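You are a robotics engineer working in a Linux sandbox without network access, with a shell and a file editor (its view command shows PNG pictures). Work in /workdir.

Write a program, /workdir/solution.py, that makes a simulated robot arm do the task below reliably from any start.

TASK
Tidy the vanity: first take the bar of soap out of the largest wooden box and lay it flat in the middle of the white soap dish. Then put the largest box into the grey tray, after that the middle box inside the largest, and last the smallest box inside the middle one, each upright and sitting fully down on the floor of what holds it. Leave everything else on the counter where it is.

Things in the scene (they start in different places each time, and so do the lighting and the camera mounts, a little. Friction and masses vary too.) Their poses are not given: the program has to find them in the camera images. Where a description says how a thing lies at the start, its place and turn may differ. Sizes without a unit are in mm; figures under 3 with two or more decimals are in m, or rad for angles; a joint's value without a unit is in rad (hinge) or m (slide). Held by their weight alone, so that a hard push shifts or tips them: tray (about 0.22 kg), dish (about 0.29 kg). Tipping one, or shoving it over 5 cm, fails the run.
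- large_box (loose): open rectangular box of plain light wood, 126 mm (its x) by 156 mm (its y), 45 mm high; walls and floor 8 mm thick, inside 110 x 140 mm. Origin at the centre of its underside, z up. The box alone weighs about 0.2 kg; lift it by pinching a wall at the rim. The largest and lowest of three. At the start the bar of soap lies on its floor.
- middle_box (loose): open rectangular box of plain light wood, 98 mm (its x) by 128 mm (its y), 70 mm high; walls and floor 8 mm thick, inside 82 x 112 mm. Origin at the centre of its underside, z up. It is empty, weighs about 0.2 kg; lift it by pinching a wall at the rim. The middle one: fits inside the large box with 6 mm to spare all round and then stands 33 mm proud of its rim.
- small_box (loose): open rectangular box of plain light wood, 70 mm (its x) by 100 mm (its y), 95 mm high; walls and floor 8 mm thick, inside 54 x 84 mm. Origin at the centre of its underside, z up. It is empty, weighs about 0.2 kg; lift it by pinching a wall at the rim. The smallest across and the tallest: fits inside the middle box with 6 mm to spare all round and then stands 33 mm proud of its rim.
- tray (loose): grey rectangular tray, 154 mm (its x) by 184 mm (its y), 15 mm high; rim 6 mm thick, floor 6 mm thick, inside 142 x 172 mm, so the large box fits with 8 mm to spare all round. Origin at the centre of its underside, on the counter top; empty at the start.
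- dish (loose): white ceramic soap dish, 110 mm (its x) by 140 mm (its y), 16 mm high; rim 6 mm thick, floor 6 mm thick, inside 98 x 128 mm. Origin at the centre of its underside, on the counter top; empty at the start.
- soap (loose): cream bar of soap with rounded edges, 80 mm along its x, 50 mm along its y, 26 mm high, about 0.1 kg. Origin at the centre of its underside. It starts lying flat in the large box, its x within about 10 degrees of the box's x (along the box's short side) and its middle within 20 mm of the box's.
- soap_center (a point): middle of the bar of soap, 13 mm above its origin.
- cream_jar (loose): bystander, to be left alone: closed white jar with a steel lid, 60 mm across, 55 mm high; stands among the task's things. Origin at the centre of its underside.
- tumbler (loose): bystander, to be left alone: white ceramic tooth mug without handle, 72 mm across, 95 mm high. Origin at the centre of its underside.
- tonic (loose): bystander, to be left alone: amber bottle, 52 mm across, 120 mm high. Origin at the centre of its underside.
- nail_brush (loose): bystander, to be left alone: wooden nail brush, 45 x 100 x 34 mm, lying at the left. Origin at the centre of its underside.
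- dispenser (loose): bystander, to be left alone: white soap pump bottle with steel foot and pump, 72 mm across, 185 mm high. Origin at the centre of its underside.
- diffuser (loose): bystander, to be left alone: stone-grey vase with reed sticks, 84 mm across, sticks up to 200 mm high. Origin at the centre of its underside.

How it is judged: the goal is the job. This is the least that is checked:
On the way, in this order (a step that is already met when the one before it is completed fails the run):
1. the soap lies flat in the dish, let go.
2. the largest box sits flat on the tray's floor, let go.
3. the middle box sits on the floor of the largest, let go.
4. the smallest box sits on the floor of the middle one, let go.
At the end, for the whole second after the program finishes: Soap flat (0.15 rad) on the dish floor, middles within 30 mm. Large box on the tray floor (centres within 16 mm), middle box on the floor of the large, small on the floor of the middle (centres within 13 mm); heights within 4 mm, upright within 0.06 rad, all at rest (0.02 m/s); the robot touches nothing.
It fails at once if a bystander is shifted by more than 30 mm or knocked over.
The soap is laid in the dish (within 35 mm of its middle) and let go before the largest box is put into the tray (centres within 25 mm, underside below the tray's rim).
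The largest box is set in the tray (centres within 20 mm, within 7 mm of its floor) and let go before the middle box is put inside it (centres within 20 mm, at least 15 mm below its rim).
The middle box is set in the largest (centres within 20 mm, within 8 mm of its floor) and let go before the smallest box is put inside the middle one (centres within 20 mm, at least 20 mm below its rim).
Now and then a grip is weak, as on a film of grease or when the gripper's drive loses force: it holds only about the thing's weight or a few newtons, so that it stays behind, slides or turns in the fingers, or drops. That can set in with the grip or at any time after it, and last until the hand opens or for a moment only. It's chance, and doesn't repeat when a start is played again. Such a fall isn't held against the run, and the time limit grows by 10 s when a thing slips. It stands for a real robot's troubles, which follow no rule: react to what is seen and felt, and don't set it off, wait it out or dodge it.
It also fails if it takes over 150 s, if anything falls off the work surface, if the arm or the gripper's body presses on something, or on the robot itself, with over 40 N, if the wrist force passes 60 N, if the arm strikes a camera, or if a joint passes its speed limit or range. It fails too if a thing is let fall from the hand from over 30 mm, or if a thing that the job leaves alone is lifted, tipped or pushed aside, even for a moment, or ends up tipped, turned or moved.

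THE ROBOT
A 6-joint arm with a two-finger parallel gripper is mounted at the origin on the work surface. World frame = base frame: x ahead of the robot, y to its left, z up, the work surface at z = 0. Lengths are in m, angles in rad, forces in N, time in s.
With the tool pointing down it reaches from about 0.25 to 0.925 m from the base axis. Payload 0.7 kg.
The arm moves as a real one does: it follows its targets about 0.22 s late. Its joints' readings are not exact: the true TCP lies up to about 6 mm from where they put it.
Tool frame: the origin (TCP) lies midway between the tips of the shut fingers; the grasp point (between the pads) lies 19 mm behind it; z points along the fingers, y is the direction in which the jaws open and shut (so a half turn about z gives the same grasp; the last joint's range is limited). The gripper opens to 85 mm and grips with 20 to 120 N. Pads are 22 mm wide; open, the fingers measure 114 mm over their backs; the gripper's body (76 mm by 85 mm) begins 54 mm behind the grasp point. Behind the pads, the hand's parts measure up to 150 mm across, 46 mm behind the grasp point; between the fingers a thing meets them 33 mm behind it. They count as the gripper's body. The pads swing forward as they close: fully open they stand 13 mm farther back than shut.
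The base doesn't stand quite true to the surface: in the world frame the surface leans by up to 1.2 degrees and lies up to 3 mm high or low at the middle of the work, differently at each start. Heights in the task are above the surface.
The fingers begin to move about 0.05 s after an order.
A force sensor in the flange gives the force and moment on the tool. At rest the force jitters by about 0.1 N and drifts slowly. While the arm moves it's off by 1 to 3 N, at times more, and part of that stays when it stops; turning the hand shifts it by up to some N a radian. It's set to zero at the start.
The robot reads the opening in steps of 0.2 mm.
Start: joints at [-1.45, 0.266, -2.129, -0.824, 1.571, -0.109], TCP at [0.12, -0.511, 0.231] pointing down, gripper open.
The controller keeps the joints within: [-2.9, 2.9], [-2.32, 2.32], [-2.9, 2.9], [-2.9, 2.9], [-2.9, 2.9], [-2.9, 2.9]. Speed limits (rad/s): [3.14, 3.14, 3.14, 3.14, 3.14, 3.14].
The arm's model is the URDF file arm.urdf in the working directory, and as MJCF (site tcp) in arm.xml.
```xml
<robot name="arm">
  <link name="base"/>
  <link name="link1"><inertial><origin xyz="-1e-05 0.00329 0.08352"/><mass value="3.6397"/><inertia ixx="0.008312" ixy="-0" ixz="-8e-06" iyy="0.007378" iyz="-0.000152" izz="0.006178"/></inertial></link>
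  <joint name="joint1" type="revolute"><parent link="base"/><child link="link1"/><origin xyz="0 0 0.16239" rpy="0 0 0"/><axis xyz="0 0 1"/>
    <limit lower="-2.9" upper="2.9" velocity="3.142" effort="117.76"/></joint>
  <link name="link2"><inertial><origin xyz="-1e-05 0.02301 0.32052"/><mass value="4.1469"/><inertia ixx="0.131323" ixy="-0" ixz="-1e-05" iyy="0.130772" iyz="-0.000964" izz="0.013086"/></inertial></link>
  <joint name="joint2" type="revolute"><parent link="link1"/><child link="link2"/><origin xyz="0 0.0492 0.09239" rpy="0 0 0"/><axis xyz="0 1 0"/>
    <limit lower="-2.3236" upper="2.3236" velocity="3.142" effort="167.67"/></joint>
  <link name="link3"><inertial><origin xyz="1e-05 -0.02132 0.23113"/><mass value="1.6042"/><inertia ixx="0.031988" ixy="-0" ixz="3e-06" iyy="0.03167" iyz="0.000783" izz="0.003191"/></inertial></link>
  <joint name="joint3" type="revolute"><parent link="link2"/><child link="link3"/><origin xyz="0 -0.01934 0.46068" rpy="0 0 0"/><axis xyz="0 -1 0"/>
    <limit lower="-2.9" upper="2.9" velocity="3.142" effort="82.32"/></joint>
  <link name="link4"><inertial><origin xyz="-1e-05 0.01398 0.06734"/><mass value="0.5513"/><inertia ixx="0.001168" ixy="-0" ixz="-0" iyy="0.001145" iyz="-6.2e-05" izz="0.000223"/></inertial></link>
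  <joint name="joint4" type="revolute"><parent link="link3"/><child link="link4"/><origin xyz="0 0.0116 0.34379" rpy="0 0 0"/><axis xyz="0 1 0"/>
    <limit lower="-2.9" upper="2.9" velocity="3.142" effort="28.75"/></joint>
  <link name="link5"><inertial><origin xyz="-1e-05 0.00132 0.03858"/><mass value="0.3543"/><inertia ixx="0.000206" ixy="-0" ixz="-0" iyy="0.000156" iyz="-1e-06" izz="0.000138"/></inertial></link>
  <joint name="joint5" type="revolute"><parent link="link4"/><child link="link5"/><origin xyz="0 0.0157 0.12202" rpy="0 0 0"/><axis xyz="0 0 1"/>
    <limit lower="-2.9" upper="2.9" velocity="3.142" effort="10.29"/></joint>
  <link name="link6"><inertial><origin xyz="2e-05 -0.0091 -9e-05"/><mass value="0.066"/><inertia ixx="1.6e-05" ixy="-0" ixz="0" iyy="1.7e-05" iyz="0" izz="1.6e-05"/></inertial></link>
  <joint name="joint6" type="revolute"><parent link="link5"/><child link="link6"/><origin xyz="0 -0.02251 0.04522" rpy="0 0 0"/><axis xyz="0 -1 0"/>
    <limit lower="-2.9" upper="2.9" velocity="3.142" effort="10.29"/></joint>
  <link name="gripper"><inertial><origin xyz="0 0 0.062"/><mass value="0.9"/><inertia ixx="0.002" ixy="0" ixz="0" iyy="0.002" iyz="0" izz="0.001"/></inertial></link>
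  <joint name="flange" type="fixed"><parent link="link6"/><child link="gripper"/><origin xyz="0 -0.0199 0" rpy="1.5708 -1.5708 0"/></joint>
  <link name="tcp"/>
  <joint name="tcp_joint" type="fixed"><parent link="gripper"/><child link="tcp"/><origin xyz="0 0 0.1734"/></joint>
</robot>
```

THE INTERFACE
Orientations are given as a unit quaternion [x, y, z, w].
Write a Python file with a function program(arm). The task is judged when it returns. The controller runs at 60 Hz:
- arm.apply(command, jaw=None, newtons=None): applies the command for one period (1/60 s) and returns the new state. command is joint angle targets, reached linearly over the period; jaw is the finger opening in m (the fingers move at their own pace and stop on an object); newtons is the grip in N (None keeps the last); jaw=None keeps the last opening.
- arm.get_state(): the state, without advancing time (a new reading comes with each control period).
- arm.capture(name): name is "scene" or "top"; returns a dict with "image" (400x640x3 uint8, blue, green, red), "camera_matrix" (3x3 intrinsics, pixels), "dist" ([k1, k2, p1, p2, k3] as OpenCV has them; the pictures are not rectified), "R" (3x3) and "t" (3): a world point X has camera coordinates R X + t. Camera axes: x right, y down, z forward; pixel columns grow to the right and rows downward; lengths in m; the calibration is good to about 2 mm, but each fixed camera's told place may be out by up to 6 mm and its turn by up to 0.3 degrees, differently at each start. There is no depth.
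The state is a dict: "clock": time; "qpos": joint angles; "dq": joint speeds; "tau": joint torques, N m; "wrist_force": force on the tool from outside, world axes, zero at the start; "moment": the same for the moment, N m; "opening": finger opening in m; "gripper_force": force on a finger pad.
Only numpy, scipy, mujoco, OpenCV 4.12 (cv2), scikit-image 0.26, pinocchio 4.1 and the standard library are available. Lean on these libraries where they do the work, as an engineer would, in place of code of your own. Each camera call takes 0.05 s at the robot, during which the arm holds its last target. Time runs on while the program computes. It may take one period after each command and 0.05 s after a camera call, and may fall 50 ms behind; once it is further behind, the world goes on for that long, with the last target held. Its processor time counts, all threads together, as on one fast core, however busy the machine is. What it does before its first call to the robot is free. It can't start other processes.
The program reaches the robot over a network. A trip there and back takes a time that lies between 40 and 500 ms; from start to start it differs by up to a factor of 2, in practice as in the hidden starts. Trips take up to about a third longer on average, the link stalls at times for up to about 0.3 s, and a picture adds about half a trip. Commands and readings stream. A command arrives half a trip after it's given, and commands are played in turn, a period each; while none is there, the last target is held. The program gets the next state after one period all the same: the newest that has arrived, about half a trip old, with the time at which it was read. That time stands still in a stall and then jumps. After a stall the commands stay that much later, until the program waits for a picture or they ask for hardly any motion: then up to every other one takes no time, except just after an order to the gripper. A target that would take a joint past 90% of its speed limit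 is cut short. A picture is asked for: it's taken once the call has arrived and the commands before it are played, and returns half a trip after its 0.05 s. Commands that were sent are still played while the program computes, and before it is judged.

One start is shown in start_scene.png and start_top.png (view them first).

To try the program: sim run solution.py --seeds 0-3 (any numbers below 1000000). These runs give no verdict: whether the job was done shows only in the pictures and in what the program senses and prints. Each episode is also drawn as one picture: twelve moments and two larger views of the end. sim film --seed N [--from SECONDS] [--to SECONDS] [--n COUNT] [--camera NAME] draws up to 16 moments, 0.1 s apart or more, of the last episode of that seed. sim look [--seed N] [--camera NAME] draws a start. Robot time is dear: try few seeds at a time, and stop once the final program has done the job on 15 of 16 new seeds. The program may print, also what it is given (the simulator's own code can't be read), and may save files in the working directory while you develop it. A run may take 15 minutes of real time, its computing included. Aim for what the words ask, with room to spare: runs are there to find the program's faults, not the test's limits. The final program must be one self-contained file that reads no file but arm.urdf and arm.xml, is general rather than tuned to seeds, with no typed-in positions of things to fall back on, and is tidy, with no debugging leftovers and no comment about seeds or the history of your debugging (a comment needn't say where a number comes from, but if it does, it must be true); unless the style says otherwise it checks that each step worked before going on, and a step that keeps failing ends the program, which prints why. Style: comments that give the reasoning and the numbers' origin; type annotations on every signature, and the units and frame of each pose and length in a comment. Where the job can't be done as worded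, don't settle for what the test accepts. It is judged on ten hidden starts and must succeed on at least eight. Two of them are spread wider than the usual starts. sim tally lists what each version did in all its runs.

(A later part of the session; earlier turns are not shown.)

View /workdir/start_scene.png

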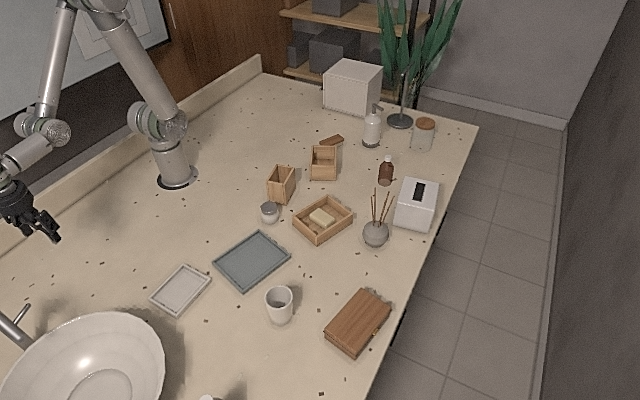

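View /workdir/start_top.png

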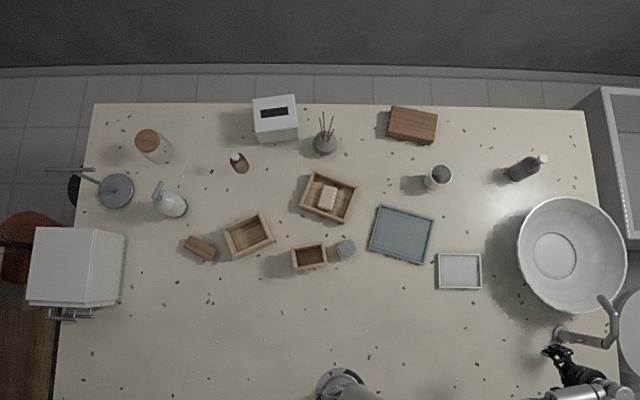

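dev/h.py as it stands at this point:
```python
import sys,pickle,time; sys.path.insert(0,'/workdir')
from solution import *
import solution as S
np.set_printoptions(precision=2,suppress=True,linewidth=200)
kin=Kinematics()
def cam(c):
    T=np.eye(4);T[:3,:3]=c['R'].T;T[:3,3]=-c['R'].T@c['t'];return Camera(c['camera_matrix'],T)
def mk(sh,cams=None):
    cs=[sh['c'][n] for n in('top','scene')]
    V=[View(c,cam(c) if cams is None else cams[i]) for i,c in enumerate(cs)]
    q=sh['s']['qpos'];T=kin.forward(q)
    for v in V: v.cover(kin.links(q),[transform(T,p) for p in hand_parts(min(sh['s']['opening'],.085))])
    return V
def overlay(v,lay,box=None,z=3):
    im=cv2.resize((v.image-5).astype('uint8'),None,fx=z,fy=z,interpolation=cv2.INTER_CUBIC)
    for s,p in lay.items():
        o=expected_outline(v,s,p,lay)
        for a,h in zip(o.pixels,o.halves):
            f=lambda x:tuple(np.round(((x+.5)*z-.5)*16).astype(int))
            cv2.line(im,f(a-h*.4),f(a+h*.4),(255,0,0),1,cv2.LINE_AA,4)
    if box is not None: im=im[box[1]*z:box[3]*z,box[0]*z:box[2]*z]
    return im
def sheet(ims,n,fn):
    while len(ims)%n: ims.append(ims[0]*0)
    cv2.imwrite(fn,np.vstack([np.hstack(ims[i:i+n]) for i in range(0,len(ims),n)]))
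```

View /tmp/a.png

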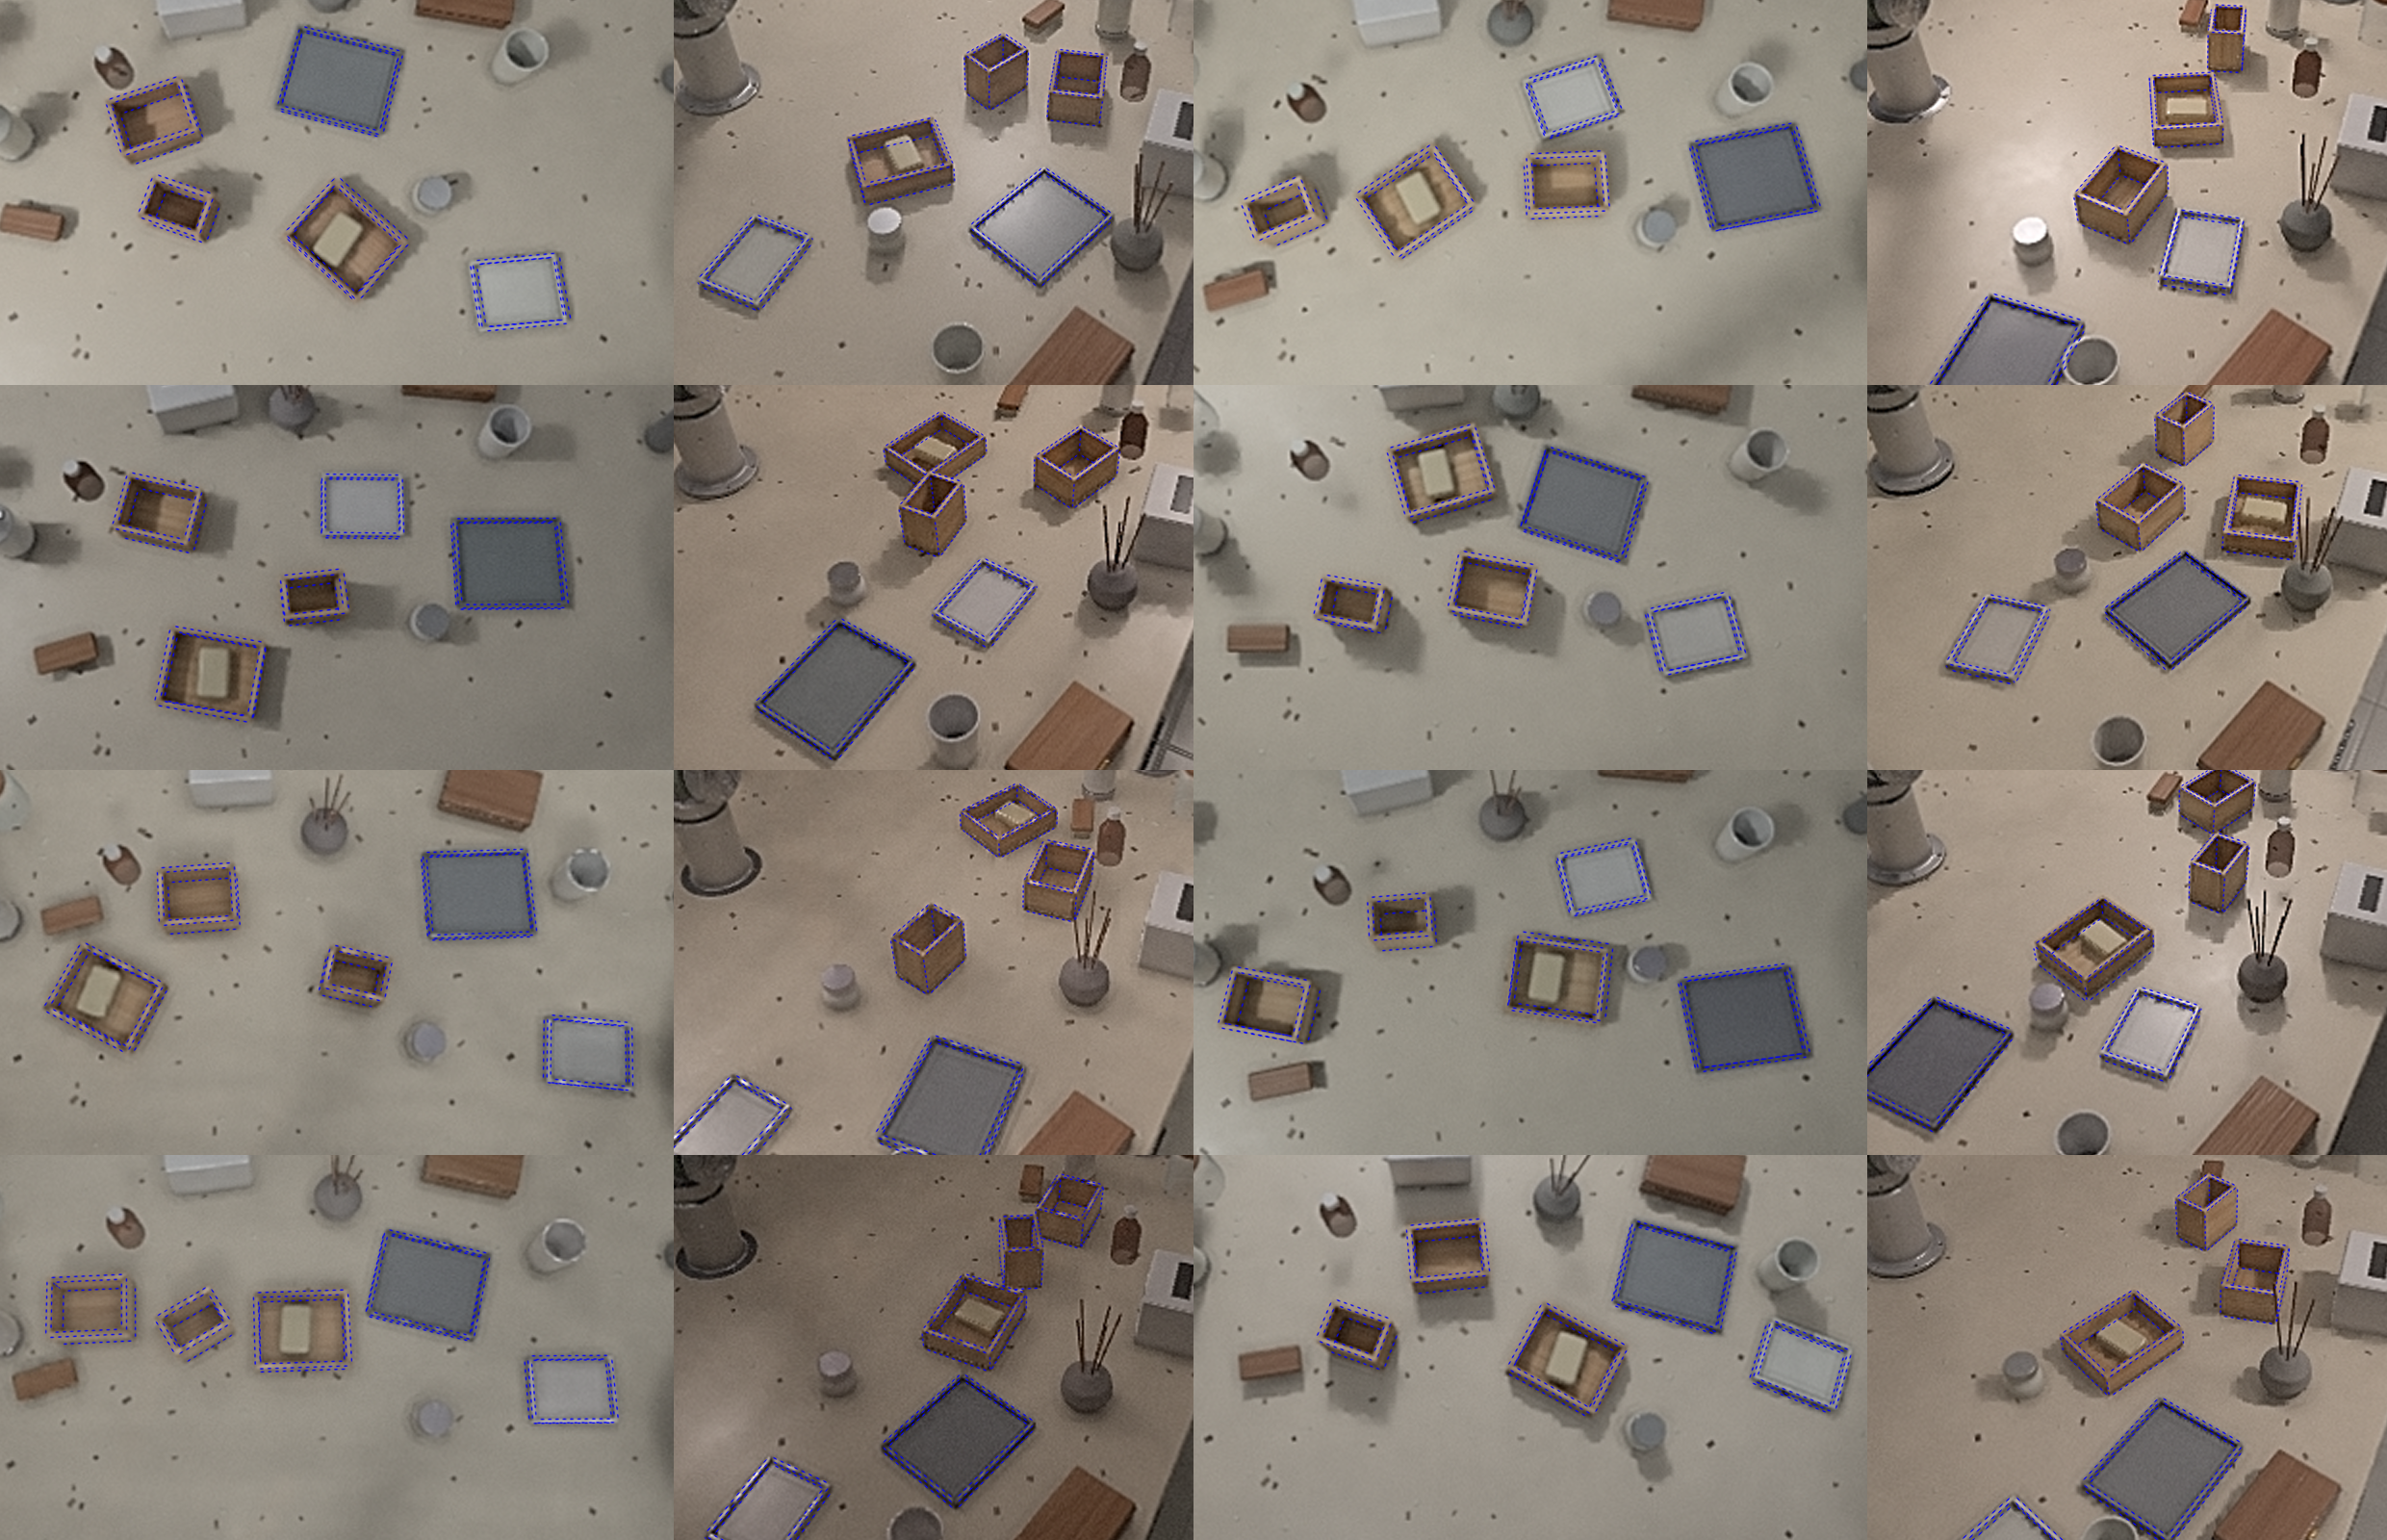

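```bash
cd /workdir; cat > dev/t2.py <<'E'
from h import *
ims=[]
for s,sh in((0,LARGE),(5,LARGE),(1,DISH),(9,SMALL)):
    D=pickle.load(open(f'dev/data/s{s}.pkl','rb'));V=mk(D)
    c,lay=calibrate(V,spot_containers(V))
    for v in V:
        u,w=v.camera.project(transform(lay[sh],np.array([0,0,sh.height/2]))).astype(int); b=(u-40,w-40,u+40,w+40)
        cr=lambda a:cv2.cvtColor(cv2.resize(np.clip(a,0,255).astype('uint8')[b[1]:b[3],b[0]:b[2]],None,fx=5,fy=5,interpolation=0),8)
        k=np.exp(cv2.GaussianBlur(v.warmth,(0,0),1)-v.tint)
        ims+=[overlay(v,lay,b,5),cr(v.warmth*250),cr((v.image[...,2]-k*v.image[...,0])*3+80)]
sheet(ims,6,'/tmp/a.png')
E
python dev/t2.py
```

View /tmp/a.png

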